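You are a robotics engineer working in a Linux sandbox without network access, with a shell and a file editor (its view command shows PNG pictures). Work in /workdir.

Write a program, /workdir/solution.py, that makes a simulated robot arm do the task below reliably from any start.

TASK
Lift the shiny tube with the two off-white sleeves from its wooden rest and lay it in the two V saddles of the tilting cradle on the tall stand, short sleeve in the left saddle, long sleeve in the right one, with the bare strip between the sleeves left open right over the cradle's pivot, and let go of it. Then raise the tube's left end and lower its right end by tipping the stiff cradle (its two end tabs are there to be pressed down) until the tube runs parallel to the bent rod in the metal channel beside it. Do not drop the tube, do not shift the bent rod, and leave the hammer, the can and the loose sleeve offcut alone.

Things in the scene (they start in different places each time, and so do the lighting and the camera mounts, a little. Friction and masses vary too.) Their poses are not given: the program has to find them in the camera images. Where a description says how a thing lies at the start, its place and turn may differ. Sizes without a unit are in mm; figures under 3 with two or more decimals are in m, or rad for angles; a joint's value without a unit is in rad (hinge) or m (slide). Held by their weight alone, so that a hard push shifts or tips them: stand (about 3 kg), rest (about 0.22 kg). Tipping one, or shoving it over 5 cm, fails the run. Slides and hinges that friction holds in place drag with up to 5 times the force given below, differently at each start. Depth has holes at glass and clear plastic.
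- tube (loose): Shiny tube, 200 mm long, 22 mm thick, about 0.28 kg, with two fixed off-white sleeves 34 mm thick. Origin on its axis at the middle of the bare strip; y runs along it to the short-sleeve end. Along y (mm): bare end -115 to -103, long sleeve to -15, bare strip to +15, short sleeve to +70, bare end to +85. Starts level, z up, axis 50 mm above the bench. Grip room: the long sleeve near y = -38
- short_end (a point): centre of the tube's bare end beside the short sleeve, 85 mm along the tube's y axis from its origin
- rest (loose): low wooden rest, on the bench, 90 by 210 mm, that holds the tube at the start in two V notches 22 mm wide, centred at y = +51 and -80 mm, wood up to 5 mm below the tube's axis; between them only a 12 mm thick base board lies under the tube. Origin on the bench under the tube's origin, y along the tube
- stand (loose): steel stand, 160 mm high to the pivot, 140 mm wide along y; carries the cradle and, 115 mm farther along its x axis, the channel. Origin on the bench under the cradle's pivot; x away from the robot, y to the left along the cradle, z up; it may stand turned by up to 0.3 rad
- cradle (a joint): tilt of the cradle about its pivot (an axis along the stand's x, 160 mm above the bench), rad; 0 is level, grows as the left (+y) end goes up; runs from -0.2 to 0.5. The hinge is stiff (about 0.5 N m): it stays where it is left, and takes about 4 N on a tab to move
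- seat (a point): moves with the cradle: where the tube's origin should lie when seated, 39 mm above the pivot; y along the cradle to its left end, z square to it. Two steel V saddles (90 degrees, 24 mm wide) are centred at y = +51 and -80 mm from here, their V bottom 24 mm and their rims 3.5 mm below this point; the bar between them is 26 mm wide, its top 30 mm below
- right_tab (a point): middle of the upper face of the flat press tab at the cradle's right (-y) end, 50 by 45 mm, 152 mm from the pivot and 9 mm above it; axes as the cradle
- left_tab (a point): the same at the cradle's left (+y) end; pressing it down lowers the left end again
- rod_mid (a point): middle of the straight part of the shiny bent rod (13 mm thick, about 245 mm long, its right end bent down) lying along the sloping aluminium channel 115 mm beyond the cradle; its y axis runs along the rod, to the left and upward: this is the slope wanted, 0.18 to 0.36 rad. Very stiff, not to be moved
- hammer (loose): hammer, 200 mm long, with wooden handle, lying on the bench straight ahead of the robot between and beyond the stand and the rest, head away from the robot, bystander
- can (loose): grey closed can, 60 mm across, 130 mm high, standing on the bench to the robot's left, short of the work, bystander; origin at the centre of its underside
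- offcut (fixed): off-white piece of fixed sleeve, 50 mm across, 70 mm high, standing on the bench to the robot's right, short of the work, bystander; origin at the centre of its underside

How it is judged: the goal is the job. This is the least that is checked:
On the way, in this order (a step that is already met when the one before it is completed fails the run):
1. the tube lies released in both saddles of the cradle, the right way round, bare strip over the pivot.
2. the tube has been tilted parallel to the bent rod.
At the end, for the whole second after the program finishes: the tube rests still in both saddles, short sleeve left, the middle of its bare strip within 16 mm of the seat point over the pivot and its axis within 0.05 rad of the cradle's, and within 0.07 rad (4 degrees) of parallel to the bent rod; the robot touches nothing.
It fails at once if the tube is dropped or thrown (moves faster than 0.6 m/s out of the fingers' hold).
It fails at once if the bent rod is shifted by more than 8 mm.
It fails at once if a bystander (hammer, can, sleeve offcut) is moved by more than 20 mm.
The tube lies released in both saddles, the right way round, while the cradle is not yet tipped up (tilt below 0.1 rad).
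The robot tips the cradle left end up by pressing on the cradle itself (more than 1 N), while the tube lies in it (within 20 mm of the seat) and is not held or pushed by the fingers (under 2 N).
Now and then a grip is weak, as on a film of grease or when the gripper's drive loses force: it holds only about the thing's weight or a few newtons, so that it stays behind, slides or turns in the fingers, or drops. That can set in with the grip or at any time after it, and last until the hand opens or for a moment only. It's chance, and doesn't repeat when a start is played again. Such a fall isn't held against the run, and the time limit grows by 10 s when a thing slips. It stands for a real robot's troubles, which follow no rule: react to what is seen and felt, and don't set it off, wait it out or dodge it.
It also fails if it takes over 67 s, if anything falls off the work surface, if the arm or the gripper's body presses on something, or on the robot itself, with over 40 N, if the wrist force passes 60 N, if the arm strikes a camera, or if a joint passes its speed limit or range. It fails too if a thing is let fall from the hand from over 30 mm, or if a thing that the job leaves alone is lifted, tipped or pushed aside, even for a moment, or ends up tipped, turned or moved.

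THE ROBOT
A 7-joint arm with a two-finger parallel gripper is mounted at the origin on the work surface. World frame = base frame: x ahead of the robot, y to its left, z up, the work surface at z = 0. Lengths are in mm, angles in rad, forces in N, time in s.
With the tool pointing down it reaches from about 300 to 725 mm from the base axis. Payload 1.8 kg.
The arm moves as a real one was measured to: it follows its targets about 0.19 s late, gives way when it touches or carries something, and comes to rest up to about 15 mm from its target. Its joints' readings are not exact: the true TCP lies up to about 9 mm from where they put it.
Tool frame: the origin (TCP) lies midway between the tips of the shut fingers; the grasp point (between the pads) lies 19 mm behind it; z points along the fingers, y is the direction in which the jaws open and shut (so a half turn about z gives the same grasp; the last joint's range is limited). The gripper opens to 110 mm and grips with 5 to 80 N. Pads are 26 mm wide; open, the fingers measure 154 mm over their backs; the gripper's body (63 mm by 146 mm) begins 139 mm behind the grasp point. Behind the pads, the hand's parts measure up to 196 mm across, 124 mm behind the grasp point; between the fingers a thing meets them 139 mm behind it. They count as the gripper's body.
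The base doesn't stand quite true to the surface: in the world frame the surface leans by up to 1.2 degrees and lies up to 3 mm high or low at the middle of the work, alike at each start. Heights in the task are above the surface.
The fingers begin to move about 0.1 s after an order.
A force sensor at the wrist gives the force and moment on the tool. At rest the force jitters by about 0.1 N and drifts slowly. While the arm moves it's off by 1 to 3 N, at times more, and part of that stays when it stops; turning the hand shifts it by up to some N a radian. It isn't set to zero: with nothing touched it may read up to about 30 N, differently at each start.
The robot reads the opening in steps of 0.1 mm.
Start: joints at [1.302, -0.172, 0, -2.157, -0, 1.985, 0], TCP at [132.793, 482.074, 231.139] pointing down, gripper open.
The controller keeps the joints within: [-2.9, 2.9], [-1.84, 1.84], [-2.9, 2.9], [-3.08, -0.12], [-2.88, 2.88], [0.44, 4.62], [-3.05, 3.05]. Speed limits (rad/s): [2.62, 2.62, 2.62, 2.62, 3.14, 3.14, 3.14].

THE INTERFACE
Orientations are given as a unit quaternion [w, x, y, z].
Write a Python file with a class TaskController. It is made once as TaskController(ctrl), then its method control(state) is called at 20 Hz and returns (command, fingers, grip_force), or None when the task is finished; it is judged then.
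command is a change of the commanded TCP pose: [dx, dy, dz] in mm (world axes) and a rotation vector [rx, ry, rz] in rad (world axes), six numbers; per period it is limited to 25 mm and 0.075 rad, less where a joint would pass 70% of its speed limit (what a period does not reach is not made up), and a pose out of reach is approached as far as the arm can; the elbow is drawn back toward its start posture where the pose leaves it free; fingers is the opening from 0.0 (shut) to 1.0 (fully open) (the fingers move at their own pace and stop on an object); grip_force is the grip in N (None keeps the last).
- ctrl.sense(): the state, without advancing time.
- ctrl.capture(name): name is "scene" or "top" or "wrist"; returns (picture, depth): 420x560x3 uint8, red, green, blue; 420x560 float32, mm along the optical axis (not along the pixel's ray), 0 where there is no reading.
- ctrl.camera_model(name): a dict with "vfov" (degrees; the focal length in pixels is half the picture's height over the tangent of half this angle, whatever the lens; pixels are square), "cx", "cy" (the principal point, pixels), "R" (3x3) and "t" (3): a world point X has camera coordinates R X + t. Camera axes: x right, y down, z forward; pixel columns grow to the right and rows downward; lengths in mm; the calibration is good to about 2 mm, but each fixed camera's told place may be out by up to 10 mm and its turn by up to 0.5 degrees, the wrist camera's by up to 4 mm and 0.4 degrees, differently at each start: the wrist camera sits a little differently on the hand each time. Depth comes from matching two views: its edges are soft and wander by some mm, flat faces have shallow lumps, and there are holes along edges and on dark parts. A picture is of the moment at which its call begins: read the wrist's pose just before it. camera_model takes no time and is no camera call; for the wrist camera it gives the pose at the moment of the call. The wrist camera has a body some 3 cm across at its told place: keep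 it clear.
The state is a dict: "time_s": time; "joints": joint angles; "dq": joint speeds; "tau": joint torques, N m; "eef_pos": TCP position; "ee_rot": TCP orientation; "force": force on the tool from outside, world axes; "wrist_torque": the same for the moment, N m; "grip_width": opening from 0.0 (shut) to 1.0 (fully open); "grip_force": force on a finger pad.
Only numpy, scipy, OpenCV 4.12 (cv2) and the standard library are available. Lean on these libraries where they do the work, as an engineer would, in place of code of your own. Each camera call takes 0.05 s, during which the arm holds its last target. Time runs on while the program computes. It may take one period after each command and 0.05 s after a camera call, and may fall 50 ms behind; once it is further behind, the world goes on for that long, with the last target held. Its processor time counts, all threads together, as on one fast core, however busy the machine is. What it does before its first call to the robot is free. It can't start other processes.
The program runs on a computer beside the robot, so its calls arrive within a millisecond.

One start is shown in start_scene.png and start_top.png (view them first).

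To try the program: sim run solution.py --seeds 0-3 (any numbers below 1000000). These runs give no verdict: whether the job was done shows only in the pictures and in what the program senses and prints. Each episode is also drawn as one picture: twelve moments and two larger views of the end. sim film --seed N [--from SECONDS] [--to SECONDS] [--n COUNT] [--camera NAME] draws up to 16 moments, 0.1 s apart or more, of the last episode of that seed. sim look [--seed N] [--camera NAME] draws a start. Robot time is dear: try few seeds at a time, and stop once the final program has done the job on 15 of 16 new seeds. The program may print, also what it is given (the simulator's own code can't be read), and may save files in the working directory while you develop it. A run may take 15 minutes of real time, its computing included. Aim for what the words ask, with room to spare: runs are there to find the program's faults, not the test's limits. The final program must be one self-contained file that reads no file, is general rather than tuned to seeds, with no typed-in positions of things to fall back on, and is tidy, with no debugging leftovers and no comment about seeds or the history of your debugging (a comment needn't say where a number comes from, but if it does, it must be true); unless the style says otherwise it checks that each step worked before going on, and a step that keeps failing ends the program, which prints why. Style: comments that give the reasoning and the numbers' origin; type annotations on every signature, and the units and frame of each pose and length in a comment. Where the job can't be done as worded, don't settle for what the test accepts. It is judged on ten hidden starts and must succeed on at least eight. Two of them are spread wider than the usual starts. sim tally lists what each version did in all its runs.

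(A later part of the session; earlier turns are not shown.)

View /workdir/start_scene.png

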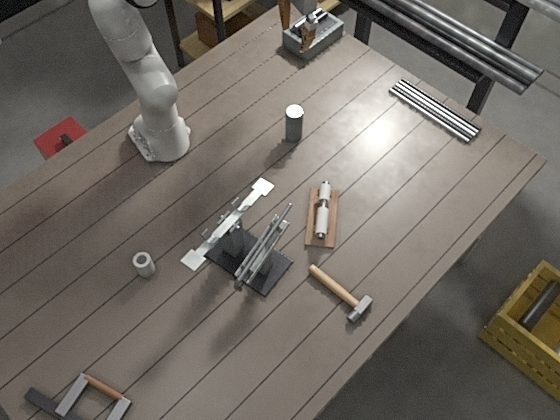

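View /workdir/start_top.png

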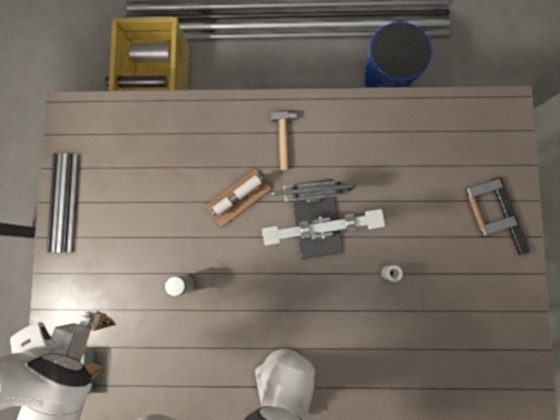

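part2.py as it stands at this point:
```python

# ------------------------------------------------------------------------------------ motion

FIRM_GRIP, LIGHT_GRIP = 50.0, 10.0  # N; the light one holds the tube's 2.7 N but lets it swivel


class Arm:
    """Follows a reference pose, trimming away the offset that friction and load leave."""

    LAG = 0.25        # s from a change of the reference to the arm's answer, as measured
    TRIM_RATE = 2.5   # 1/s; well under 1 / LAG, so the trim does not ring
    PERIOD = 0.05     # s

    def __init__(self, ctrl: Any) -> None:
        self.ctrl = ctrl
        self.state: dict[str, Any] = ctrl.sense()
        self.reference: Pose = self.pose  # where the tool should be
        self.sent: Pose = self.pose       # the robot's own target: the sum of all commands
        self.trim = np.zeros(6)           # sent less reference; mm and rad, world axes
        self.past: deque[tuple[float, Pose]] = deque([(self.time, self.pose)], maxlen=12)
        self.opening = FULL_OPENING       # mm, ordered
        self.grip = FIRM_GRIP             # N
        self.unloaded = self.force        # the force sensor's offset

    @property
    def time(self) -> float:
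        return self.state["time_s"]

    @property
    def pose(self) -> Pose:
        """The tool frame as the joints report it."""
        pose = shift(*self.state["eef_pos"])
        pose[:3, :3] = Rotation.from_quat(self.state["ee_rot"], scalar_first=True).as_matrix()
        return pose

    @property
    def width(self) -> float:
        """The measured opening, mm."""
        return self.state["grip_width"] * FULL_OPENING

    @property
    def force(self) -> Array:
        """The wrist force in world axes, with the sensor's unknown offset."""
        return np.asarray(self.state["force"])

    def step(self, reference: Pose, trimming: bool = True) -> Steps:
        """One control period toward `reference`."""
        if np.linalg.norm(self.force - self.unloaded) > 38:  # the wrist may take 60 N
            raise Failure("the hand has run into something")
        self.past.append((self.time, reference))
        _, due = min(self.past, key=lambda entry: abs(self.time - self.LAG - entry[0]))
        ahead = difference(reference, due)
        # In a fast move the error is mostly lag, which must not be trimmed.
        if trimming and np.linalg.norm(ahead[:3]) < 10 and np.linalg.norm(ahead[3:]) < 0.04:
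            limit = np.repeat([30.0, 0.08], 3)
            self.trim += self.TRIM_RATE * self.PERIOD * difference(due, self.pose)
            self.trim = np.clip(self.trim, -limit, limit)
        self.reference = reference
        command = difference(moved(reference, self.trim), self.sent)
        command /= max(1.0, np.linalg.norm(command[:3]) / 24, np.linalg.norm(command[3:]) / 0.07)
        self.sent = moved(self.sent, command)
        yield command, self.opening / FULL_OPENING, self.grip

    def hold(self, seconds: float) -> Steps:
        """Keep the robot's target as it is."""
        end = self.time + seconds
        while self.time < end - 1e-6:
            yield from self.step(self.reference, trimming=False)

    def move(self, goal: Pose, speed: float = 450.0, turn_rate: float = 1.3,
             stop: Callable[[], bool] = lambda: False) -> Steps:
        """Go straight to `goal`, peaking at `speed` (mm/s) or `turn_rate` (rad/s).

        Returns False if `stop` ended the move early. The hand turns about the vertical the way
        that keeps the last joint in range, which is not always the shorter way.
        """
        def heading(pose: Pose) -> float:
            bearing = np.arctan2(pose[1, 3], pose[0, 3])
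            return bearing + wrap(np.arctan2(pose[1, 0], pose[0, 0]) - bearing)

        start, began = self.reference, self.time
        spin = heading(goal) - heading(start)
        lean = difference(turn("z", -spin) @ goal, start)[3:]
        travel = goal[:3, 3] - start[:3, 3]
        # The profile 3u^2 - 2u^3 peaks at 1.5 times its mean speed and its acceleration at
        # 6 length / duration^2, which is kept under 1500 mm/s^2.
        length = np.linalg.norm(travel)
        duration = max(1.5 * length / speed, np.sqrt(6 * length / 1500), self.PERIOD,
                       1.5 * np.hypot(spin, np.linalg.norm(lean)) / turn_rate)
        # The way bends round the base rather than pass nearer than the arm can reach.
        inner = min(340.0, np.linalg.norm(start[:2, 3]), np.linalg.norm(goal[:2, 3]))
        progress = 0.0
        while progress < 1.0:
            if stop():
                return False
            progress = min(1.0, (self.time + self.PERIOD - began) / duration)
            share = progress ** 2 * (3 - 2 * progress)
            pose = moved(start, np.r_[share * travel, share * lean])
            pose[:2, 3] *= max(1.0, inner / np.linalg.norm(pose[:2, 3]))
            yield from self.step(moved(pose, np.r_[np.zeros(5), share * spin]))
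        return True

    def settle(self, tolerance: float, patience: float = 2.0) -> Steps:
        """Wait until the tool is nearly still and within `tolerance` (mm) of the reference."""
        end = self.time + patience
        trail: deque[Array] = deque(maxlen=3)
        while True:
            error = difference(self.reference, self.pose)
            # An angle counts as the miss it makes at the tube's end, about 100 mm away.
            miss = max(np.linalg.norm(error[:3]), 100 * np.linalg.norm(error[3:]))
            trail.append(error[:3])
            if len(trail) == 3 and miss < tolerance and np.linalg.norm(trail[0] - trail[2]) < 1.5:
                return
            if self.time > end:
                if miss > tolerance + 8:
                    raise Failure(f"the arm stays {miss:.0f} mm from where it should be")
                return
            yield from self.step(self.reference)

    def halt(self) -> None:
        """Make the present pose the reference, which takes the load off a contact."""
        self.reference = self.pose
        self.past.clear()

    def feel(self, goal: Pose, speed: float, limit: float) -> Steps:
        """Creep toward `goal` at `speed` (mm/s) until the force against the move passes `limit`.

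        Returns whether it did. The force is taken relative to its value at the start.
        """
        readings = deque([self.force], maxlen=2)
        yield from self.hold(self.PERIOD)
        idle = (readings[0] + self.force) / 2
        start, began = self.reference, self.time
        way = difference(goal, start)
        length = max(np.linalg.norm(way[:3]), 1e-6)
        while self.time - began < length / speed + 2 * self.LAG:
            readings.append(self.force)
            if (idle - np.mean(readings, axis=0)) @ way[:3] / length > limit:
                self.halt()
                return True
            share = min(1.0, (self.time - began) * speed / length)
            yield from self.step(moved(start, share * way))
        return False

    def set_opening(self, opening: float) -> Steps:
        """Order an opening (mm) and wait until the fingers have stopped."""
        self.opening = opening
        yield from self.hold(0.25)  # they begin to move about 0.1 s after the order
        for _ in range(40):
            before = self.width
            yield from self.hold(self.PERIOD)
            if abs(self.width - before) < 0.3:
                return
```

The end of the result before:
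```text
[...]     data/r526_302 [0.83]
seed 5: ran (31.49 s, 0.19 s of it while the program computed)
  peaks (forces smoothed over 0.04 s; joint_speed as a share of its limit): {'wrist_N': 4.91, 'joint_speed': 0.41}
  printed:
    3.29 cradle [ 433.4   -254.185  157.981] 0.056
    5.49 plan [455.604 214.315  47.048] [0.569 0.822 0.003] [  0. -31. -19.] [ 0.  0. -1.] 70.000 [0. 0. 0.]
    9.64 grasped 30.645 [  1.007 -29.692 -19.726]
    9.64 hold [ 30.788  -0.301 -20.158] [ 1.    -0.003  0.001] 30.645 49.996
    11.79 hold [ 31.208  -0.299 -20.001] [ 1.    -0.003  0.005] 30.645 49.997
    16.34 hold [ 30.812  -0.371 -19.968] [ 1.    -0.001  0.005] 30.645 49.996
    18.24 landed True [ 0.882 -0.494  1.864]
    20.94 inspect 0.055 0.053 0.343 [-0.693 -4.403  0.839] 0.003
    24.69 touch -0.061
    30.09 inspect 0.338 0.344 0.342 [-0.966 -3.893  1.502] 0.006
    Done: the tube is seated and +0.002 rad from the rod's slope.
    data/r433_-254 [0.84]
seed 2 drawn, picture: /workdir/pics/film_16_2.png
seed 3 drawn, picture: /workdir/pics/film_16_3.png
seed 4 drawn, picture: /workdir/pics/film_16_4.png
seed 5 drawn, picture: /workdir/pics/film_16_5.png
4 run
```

```bash
cd /workdir; sim tally | tail -2; grep '  p' data/r454_-197.txt | awk 'NR%3==1'; grep '  w' data/r454_-197.txt | awk 'NR%4==1'; python3 - <<'E'
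import pickle,numpy as np
np.set_printoptions(precision=1,suppress=True,linewidth=200)
log,_,_=pickle.load(open('data/r526_302.pk','rb'))
for st,ref,sent,o in log[::2]:
    if 5<st['time_s']<10: print(round(st['time_s'],2),round(ref[2,3]),st['eef_pos']-ref[:3,3],sent[:3,3]-ref[:3,3],st['force'],o,round(st['grip_width']*110))
E
```

View /workdir/pics/film_16_4.png

```text
version 4, dev.py: 4 runs, on seeds 2-5; peak wrist force 7 N, highest fall 0 mm, largest shift of a thing to be left alone 3 mm
The program as it stands hasn't run.
23.38   p 49.192 [-0.712  0.654  4.165] 0.000
23.53   p 49.205 [-0.976  1.014  4.102] 4.513
23.68   p 49.194 [-0.782  1.037  4.059] 9.002
23.83   p 48.942 [-1.227  1.543  5.478] 13.251
23.98   p 47.074 [-1.556  1.398  5.735] 15.882
24.13   p 42.886 [-1.83   1.855  5.734] 16.194
24.28   p 37.857 [-1.487  1.861  5.784] 15.666
24.43   p 33.016 [-2.13   1.703  6.017] 15.325
24.58   p 28.440 [-1.774  2.059  6.082] 15.248
24.73   p 24.022 [-1.712  1.655  5.862] 15.330
24.88   p 19.694 [-1.809  1.894  6.053] 15.503
25.03   p 15.307 [-1.181  2.036  6.139] 15.218
25.18   p 11.117 [-0.88   1.681  6.086] 14.152
25.33   p 7.649 [-1.136  1.351  6.124] 12.909
25.48   p 5.136 [-1.054  1.236  5.811] 11.912
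25.63   p 3.520 [-0.882  1.241  5.661] 11.318
25.78   p 2.531 [-0.91   1.516  5.929] 11.094
25.93   p 1.867 [-0.754  1.179  5.846] 11.179
26.08   p 1.274 [-1.028  1.436  5.422] 11.337
26.23   p 0.622 [-0.7    1.514  5.723] 11.434
9.08   w 0.000 30.645 50.009 [-1.526 -0.482  0.557] [550.209 104.631  34.328]
9.53   w 0.000 30.645 50.009 [-0.98  -0.161 -3.047] [550.586 104.72   34.583]
9.93   w 0.000 30.645 50.005 [-0.199 -0.522 -3.117] [557.373 106.403  45.317]
10.33   w 0.002 30.645 50.005 [-0.596 -0.702 -4.638] [554.406 106.33   69.426]
10.73   w 0.002 30.645 50.005 [ 0.638  0.076 -4.158] [555.491 108.414 153.336]
11.13   w 0.001 30.645 50.005 [ 0.066 -0.005 -2.919] [554.472 109.21  233.58 ]
11.58   w 0.001 30.645 50.005 [-0.365  0.347 -3.628] [553.372 108.337 245.957]
11.98   w 0.001 30.645 50.005 [ 0.429  1.067 -4.175] [551.492  78.159 246.809]
12.38   w 0.001 30.645 50.005 [-0.124  0.49  -3.756] [530.425   1.129 248.381]
12.78   w 0.002 30.645 50.005 [-0.216 -0.293 -3.697] [500.484 -87.96  249.497]
13.18   w 0.000 30.645 50.005 [-0.251 -0.452 -3.809] [ 472.904 -167.248  249.965]
13.58   w 0.001 30.645 50.005 [-0.688 -0.776 -4.574] [ 456.024 -215.096  249.652]
13.98   w 0.001 30.645 50.005 [-0.447  0.059 -2.29 ] [ 455.963 -223.563  242.014]
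5.05 138 [ 0.5  4.2 77.6] [-0.4  3.8  1.9] [-12.5  -0.3  -2.8] 70.0 70
5.15 112 [ 1.9  2.9 75.1] [-0.4  3.8  1.9] [-12.6   0.1  -3.2] 70.0 70
5.25 94 [ 1.6  2.2 61. ] [-0.4  3.8  1.9] [-11.8  -1.1  -4.8] 70.0 70
5.35 87 [-0.1  1.7 37.3] [-0.4  3.8  1.9] [-13.6  -1.3  -5.5] 70.0 70
5.45 87 [-2.3  1.2 13.3] [-0.4  3.8  1.9] [-13.3  -1.3  -6.5] 70.0 70
5.55 87 [-4.1  0.8 -0.3] [0.6 3.6 2.4] [-13.1  -1.   -6. ] 70.0 70
5.65 87 [-3.8  0.7 -3.6] [1.6 3.4 3.2] [-12.9  -0.8  -5. ] 70.0 70
5.75 87 [-0.9  0.1 -2.4] [2.  3.3 3.9] [-12.7  -1.   -4. ] 70.0 70
5.85 87 [ 2.2 -0.6 -0.6] [1.7 3.4 4.1] [-13.1  -1.2  -3.9] 70.0 70
5.95 87 [ 4.5 -1.2  0.9] [0.7 3.7 4. ] [-13.   -1.3  -4. ] 70.0 70
6.05 87 [ 5.2 -1.1  1.6] [-0.6  4.   3.6] [-12.6  -1.   -4. ] 70.0 70
6.15 87 [ 4.6 -0.5  1.5] [-1.8  4.2  3.3] [-12.7  -1.1  -4.3] 70.0 70
6.25 87 [3.4 0.4 1. ] [-2.7  4.1  3. ] [-13.   -1.2  -3.8] 70.0 70
6.35 87 [2.  1.4 0.5] [-3.3  3.8  2.8] [-13.3  -1.5  -3.9] 70.0 70
6.45 87 [0.9 2.4 0.1] [-3.6  3.3  2.8] [-12.9  -1.2  -4.1] 70.0 70
6.6 82 [-0.   3.   4.6] [-3.7  2.5  2.8] [-12.9  -1.   -3.8] 70.0 70
6.7 75 [-0.2  2.6 11.7] [-3.7  2.1  2.8] [-12.8  -1.4  -3.6] 70.0 70
6.8 66 [-0.   2.2 19.4] [-3.7  2.1  2.8] [-12.7  -0.9  -3.5] 70.0 70
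6.9 56 [-0.9  2.1 25.7] [-3.7  2.1  2.8] [-12.3  -1.   -3.4] 70.0 70
7.0 47 [-2.2  2.5 29.1] [-3.7  2.1  2.8] [-12.7  -1.3  -3.4] 70.0 70
7.1 39 [-3.3  2.8 28.5] [-3.7  2.1  2.8] [-13.2  -1.3  -3.8] 70.0 70
7.2 33 [-4.1  3.3 23.9] [-3.7  2.1  2.8] [-13.1  -1.2  -4. ] 70.0 70
7.3 32 [-4.7  3.9 15.9] [-3.7  2.1  2.8] [-12.2  -1.2  -4. ] 70.0 70
7.4 32 [-5.1  4.4  8.3] [-2.4  0.8  1.7] [-12.9  -1.1  -4.4] 70.0 70
7.5 32 [-5.2  4.7  3.8] [-1.1 -0.4  0.7] [-13.1  -1.   -4.4] 70.0 70
7.6 32 [-5.4  4.8  2.1] [ 0.2 -1.5  0.1] [-12.8  -0.9  -4.1] 70.0 70
7.7 32 [-5.5  4.3  1.8] [ 1.6 -2.7 -0.3] [-12.8  -1.   -4. ] 70.0 70
7.8 32 [-5.5  3.4  1.9] [ 3.  -3.6 -0.8] [-12.7  -0.9  -4.1] 70.0 70
7.9 32 [-4.8  2.4  2. ] [ 4.2 -4.2 -1.3] [-12.6  -0.7  -4. ] 70.0 70
8.0 32 [-3.4  1.5  1.9] [ 5.2 -4.7 -1.8] [-13.   -0.6  -3.9] 70.0 70
8.1 32 [-1.9  0.7  1.5] [ 5.8 -4.9 -2.2] [-13.   -1.2  -4.1] 70.0 70
8.2 32 [-0.4  0.   0.8] [ 5.9 -4.9 -2.5] [-12.7  -1.1  -4.1] 70.0 70
8.3 32 [ 0.7 -0.4  0.1] [ 5.8 -4.8 -2.5] [-12.8  -0.7  -3.7] 70.0 70
8.4 32 [ 1.6 -0.7 -0.6] [ 5.5 -4.7 -2.4] [-13.   -0.8  -4. ] 70.0 70
8.5 32 [ 2.2 -0.7 -1.1] [ 5.  -4.5 -2.2] [-13.2  -0.9  -4. ] 70.0 70
8.6 32 [ 2.5 -0.7 -1.2] [ 4.4 -4.3 -1.9] [-13.   -1.2  -4.1] 70.0 70
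8.7 32 [ 2.6 -0.7 -1.2] [ 3.7 -4.2 -1.6] [-12.8  -1.1  -4.1] 70.0 70
8.8 32 [ 2.7 -0.6 -1.2] [ 3.1 -4.  -1.3] [-12.8  -1.1  -3.9] 70.0 70
8.9 32 [ 2.6 -0.6 -1.2] [ 2.4 -3.9 -1. ] [-12.9  -1.2  -3.9] 70.0 70
9.0 32 [ 2.6 -0.6 -1.3] [ 1.7 -3.7 -0.7] [-12.8  -1.3  -4. ] 70.0 70
9.1 32 [ 2.6 -0.7 -1.3] [ 1.1 -3.5 -0.3] [-12.9  -1.2  -3.8] 70.0 70
9.2 32 [ 2.6 -0.6 -1.3] [ 0.5 -3.4 -0. ] [-13.   -1.1  -3.7] 70.0 70
9.3 32 [ 2.5 -0.7 -1.4] [-0.2 -3.2  0.3] [-12.9  -1.3  -3.9] 70.0 70
9.4 32 [ 2.5 -0.6 -1.4] [-0.5 -3.1  0.5] [-12.9  -1.3  -3.9] 0.0 70
9.5 32 [ 2.5 -0.6 -1.4] [-0.5 -3.1  0.5] [-12.9  -1.3  -3.8] 0.0 70
9.6 32 [ 2.5 -0.5 -1.5] [-0.5 -3.1  0.5] [-13.   -1.2  -3.9] 0.0 44
9.7 32 [ 1.6 -0.4 -2. ] [-0.7 -3.1  0.7] [-13.2  -1.   -4.3] 0.0 31
9.95 43 [  1.6  -0.4 -13.4] [-0.9 -3.   0.9] [-13.3  -1.2  -3.4] 0.0 31
```

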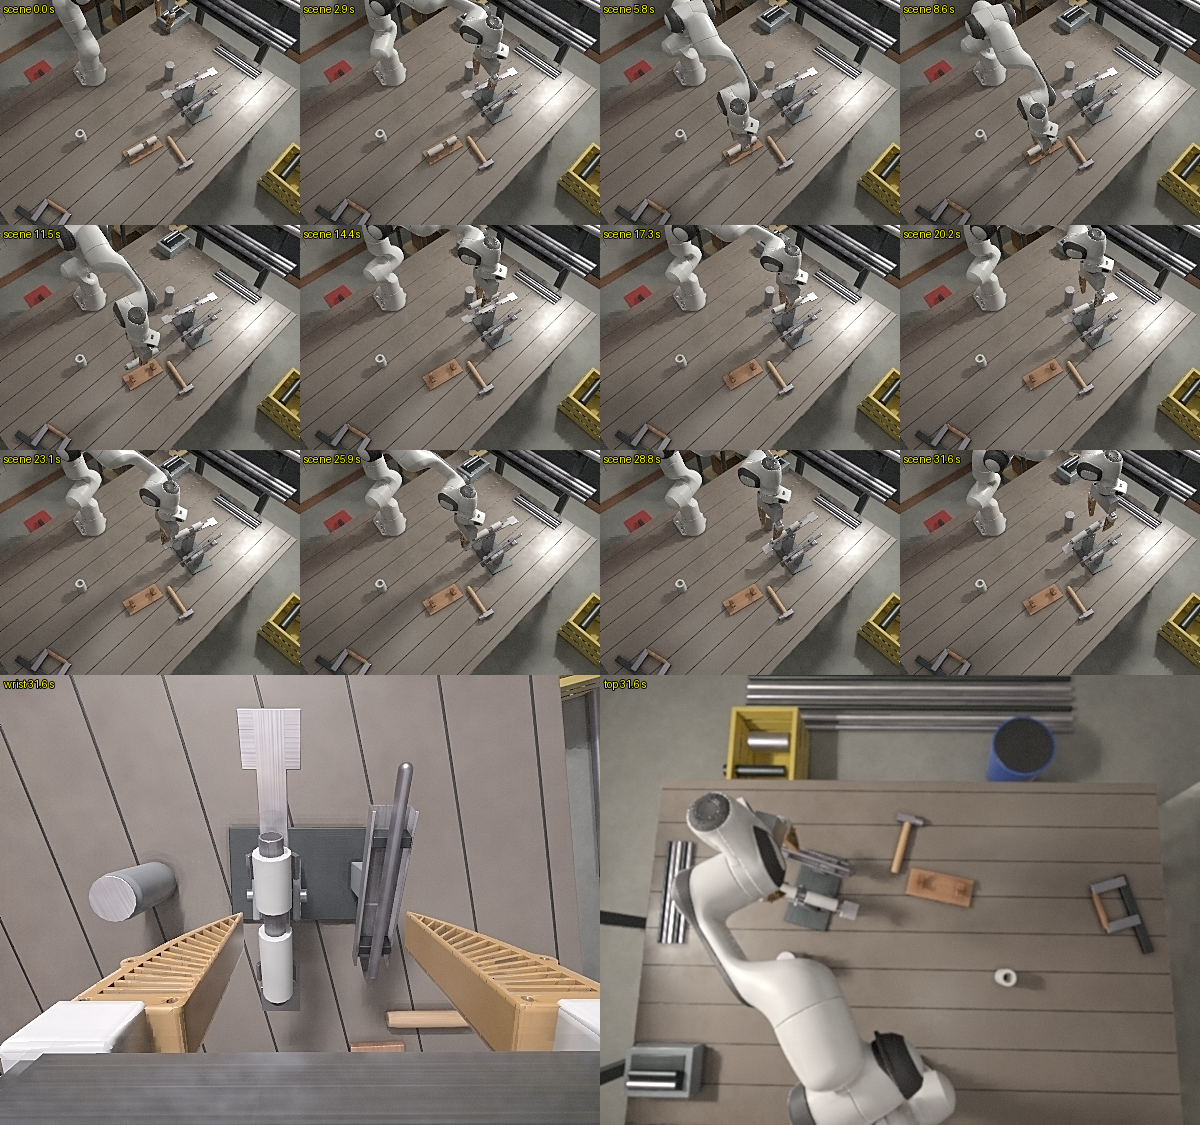

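```bash
cd /workdir; python3 - <<'E'
s=open('/workdir/part2.py').read()
s=s.replace('''    TRIM_RATE = 2.5   # 1/s; well under 1 / LAG, so the trim does not ring
''','''    TRIM_RATE = 2.2   # 1/s, integral gain; well under 1 / LAG, so the trim does not ring
    PUSH_GAIN = 0.7   # proportional gain; frees a stuck joint and lets up before it overshoots
''')
s=s.replace('''        self.trim = np.zeros(6)           # sent less reference; mm and rad, world axes
''','''        self.trim = np.zeros(6)           # integral part of sent less reference; mm, rad, world axes
        self.push = np.zeros(6)           # the proportional part
''')
s=s.replace('''        if trimming and np.linalg.norm(ahead[:3]) < 10 and np.linalg.norm(ahead[3:]) < 0.04:
            limit = np.repeat([30.0, 0.08], 3)
            self.trim += self.TRIM_RATE * self.PERIOD * difference(due, self.pose)
            self.trim = np.clip(self.trim, -limit, limit)
''','''        slow = np.linalg.norm(ahead[:3]) < 10 and np.linalg.norm(ahead[3:]) < 0.04
        if trimming:
            error, limit = slow * difference(due, self.pose), np.repeat([30.0, 0.08], 3)
            self.trim = np.clip(self.trim + self.TRIM_RATE * self.PERIOD * error, -limit, limit)
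            self.push = self.PUSH_GAIN * np.clip(error, -limit / 5, limit / 5)
''').replace("moved(reference, self.trim)","moved(reference, self.trim + self.push)")
s=s.replace('''        self.reference = self.pose
        self.past.clear()''','''        self.reference, self.push = self.pose, np.zeros(6)
        self.past.clear()''')
open('/workdir/part2.py','w').write(s)
E
rm data/r*.pk; cat part1.py part2.py part3.py dbg.py > dev.py; sim run dev.py --seeds 6-13 | grep -v drawn; sim tally | tail -2
```

```text
seed 6: ran (30.29 s, 0.19 s of it while the program computed)
  peaks (forces smoothed over 0.04 s; joint_speed as a share of its limit): {'wrist_N': 6.51, 'joint_speed': 0.33}
  printed:
    2.53 cradle [537.309 195.465 164.058] 0.057
    4.43 plan [ 532.569 -223.046   54.016] [-0.016  1.    -0.027] [  0. -31. -19.] [ 0.  0. -1.] 70.000 [0. 0. 0.]
    8.78 grasped 30.645 [  0.479 -30.72  -18.525]
    8.78 hold [ 32.592  -0.484 -18.802] [ 1.    -0.001  0.001] 30.645 50.025
    10.93 hold [ 32.579  -0.486 -18.662] [ 1.    -0.003  0.006] 30.645 49.988
    15.23 hold [ 32.454  -0.544 -18.625] [ 1.    -0.002  0.007] 30.645 49.986
    17.68 landed True [-1.185 -0.25   0.049]
    20.48 inspect 0.056 0.057 0.330 [ 0.793 -3.087 -0.024] 0.002
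    24.03 touch -5.015
    28.88 inspect 0.326 0.324 0.328 [ 0.771 -3.18   0.499] 0.002
    Done: the tube is seated and -0.005 rad from the rod's slope.
    data/r537_195 [0.79]
seed 7: ran (38.68 s, 0.28 s of it while the program computed)
  peaks (forces smoothed over 0.04 s; joint_speed as a share of its limit): {'wrist_N': 6.7, 'joint_speed': 0.34}
  printed:
    3.23 cradle [ 427.796 -176.937  160.286] -0.029
    4.88 plan [504.316  98.65   49.973] [-0.025  0.999 -0.023] [  0. -31. -19.] [ 0.  0. -1.] 70.000 [0. 0. 0.]
    8.28 grasped 30.645 [ -0.369 -30.517 -19.303]
    8.28 hold [ 32.611  -0.391 -19.774] [ 1.    -0.001 -0.002] 30.645 50.004
    The tube slipped in the fingers at 8.9 s.
    8.97 hold [ 32.254  -0.467 -11.588] [ 1.    -0.004  0.001] 31.680 9.951
    9.03 hold [31.796 -0.512 -9.143] [ 1.    -0.004  0.002] 31.680 9.951
    12.17 landed False [-0.36   0.217 -8.218]
    14.42 plan [504.273  97.997  50.067] [-0.026  0.999 -0.023] [  0. -31. -19.] [ 0.  0. -1.] 70.000 [0. 0. 0.]
    17.77 grasped 28.885 [ -0.313 -31.255 -19.231]
    17.77 hold [ 34.123  -0.419 -19.741] [ 1.    -0.002 -0.003] 28.885 50.005
    19.82 hold [ 34.539  -0.538 -19.262] [ 1.    -0.005  0.01 ] 28.885 50.005
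    23.32 hold [ 34.569  -0.455 -19.26 ] [ 1.    -0.004  0.011] 28.885 50.005
    25.72 landed True [ 0.25  -0.339  2.041]
    28.17 inspect -0.031 -0.031 0.271 [-1.198 -5.504  0.439] 0.001
    32.07 touch -3.791
    37.27 inspect 0.252 0.250 0.272 [-1.585 -4.286  0.819] 0.002
    Done: the tube is seated and -0.022 rad from the rod's slope.
    data/r427_-176 [0.86]
seed 8: ran (30.92 s, 0.17 s of it while the program computed)
  peaks (forces smoothed over 0.04 s; joint_speed as a share of its limit): {'wrist_N': 5.0, 'joint_speed': 0.4}
  printed:
    2.41 cradle [500.391 214.395 161.595] -0.069
    4.46 plan [ 488.564 -263.662   51.975] [ 0.594  0.804 -0.013] [  0. -31. -19.] [ 0.  0. -1.] 70.000 [0. 0. 0.]
    8.81 grasped 30.645 [ -0.323 -30.292 -18.893]
    8.81 hold [ 32.255  -0.033 -19.118] [1.    0.003 0.002] 30.645 50.006
    10.96 hold [ 31.703   0.041 -18.946] [1.    0.001 0.006] 30.645 50.008
    15.61 hold [ 31.915   0.02  -18.945] [1.    0.003 0.006] 30.645 50.008
    17.96 landed True [0.748 0.072 1.737]
    20.71 inspect -0.071 -0.068 0.329 [ 1.294 -2.572 -0.092] 0.005
    24.26 touch -3.931
    29.51 inspect 0.325 0.326 0.331 [ 0.971 -2.214  0.5  ] 0.002
    Done: the tube is seated and -0.005 rad from the rod's slope.
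    data/r500_214 [0.84]
seed 9: ran (32.57 s, 0.17 s of it while the program computed)
  peaks (forces smoothed over 0.04 s; joint_speed as a share of its limit): {'wrist_N': 6.9, 'joint_speed': 0.41}
  printed:
    3.71 cradle [ 482.416 -286.2    163.709] 0.033
    5.66 plan [600.937 173.347  54.968] [-0.711  0.702 -0.031] [  0. -31. -19.] [ 0.  0. -1.] 70.000 [0. 0. 0.]
    10.06 grasped 30.645 [  0.172 -30.951 -18.785]
    10.06 hold [ 31.889   0.054 -18.753] [ 1.     0.004 -0.003] 30.645 50.035
    12.11 hold [ 31.759   0.031 -18.608] [1.    0.001 0.002] 30.645 50.007
    16.86 hold [ 32.975   0.092 -18.575] [1.    0.001 0.002] 30.645 50.006
    19.56 landed True [ 0.891  0.998 -0.024]
    21.81 inspect 0.030 0.030 0.357 [ 0.587 -1.975  1.36 ] 0.003
    25.66 touch -3.546
    31.16 inspect 0.354 0.349 0.355 [ 0.615 -1.656  2.036] 0.005
    Done: the tube is seated and -0.005 rad from the rod's slope.
    data/r482_-286 [0.75]
seed 10: ran (29.02 s, 0.17 s of it while the program computed)
  peaks (forces smoothed over 0.04 s; joint_speed as a share of its limit): {'wrist_N': 6.5, 'joint_speed': 0.62}
  printed:
    2.57 cradle [520.801 148.305 160.14 ] 0.021
    4.17 plan [ 482.992 -146.915   50.063] [-0.621  0.783 -0.03 ] [  0. -31. -19.] [ 0.  0. -1.] 70.000 [0. 0. 0.]
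    8.72 grasped 30.645 [  0.929 -30.943 -18.866]
    8.72 hold [ 31.548  -0.177 -18.944] [1.    0.005 0.   ] 30.645 49.992
    10.77 hold [ 31.168  -0.25  -18.797] [1.    0.003 0.004] 30.645 49.995
    14.27 hold [ 30.894  -0.195 -18.775] [1.    0.004 0.005] 30.645 49.997
    16.67 landed True [-0.092  0.21   0.528]
    19.07 inspect 0.018 0.019 0.328 [ 1.106 -2.146 -0.171] 0.001
    22.62 touch -0.538
    27.62 inspect 0.315 0.316 0.329 [ 0.988 -2.108  0.28 ] 0.003
    Done: the tube is seated and -0.013 rad from the rod's slope.
    data/r520_148 [0.87]
seed 11: ran (29.22 s, 0.22 s of it while the program computed)
  peaks (forces smoothed over 0.04 s; joint_speed as a share of its limit): {'wrist_N': 6.65, 'joint_speed': 0.27}
  printed:
    2.56 cradle [499.499 107.018 160.81 ] -0.056
    4.36 plan [ 457.474 -289.803   50.462] [ 0.401  0.916 -0.022] [  0. -31. -19.] [ 0.  0. -1.] 70.000 [0. 0. 0.]
    8.71 grasped 30.645 [ -0.013 -30.257 -19.572]
    8.71 hold [ 32.982   0.465 -19.596] [1.    0.001 0.001] 30.645 50.011
    10.86 hold [ 32.865   0.558 -19.363] [1.    0.001 0.008] 30.645 50.040
    14.96 hold [ 33.18    0.527 -19.322] [1.    0.002 0.009] 30.645 50.041
    17.26 landed True [0.697 0.258 2.312]
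    19.76 inspect -0.059 -0.058 0.203 [ 0.639 -3.277 -1.058] 0.005
    23.31 touch -1.789
    27.81 inspect 0.196 0.197 0.203 [ 0.665 -3.305 -0.718] 0.009
    Done: the tube is seated and -0.006 rad from the rod's slope.
    data/r499_107 [0.85]
seed 12: ran (32.27 s, 0.17 s of it while the program computed)
  peaks (forces smoothed over 0.04 s; joint_speed as a share of its limit): {'wrist_N': 5.53, 'joint_speed': 0.35}
  printed:
    2.92 cradle [ 442.773 -159.109  165.051] -0.059
    5.12 plan [571.652 287.387  57.691] [0.649 0.761 0.009] [  0. -31. -19.] [ 0.  0. -1.] 70.000 [0. 0. 0.]
    9.82 grasped 30.645 [ -0.732 -31.042 -18.702]
    9.82 hold [ 31.701   0.082 -18.518] [ 1.    -0.004  0.001] 30.645 49.893
    11.97 hold [ 31.775   0.052 -18.098] [ 1.    -0.003  0.012] 28.885 50.087
    16.57 hold [ 31.88    0.025 -18.156] [ 1.    -0.003  0.013] 28.885 50.085
    19.07 landed True [-0.177 -0.076  0.198]
    21.52 inspect -0.061 -0.061 0.253 [-0.818 -3.419  0.366] 0.001
    25.62 touch -7.896
    30.87 inspect 0.235 0.246 0.252 [-1.283 -3.288  0.935] 0.012
    Done: the tube is seated and -0.005 rad from the rod's slope.
    data/r442_-159 [0.78]
seed 13: ran (34.22 s, 0.17 s of it while the program computed)
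  peaks (forces smoothed over 0.04 s; joint_speed as a share of its limit): {'wrist_N': 7.27, 'joint_speed': 0.41}
  printed:
    3.57 cradle [ 516.856 -287.029  165.566] -0.029
    6.27 plan [591.657 270.164  57.015] [0.553 0.833 0.008] [  0. -31. -19.] [ 0.  0. -1.] 70.000 [0. 0. 0.]
    10.97 grasped 30.645 [ -0.524 -31.132 -18.908]
    10.97 hold [ 32.304   0.196 -18.774] [ 1.    -0.008 -0.001] 30.645 49.911
    13.12 hold [ 32.391   0.238 -18.65 ] [ 1.    -0.008  0.003] 30.645 49.856
    18.37 hold [ 33.347   0.19  -18.611] [ 1.    -0.009  0.004] 30.645 49.854
    20.92 landed True [ 1.272 -0.511  0.069]
    23.32 inspect -0.032 -0.031 0.327 [ 1.853 -4.319  0.932] 0.003
    27.22 touch -5.196
    32.82 inspect 0.316 0.320 0.324 [ 1.603 -3.619  1.533] 0.005
    Done: the tube is seated and -0.003 rad from the rod's slope.
    data/r516_-287 [0.73]
8 run
version 5, dev.py: 8 runs, on seeds 6-13; peak wrist force 7 N, highest fall 0 mm, largest shift of a thing to be left alone 2 mm
The program as it stands hasn't run.
```

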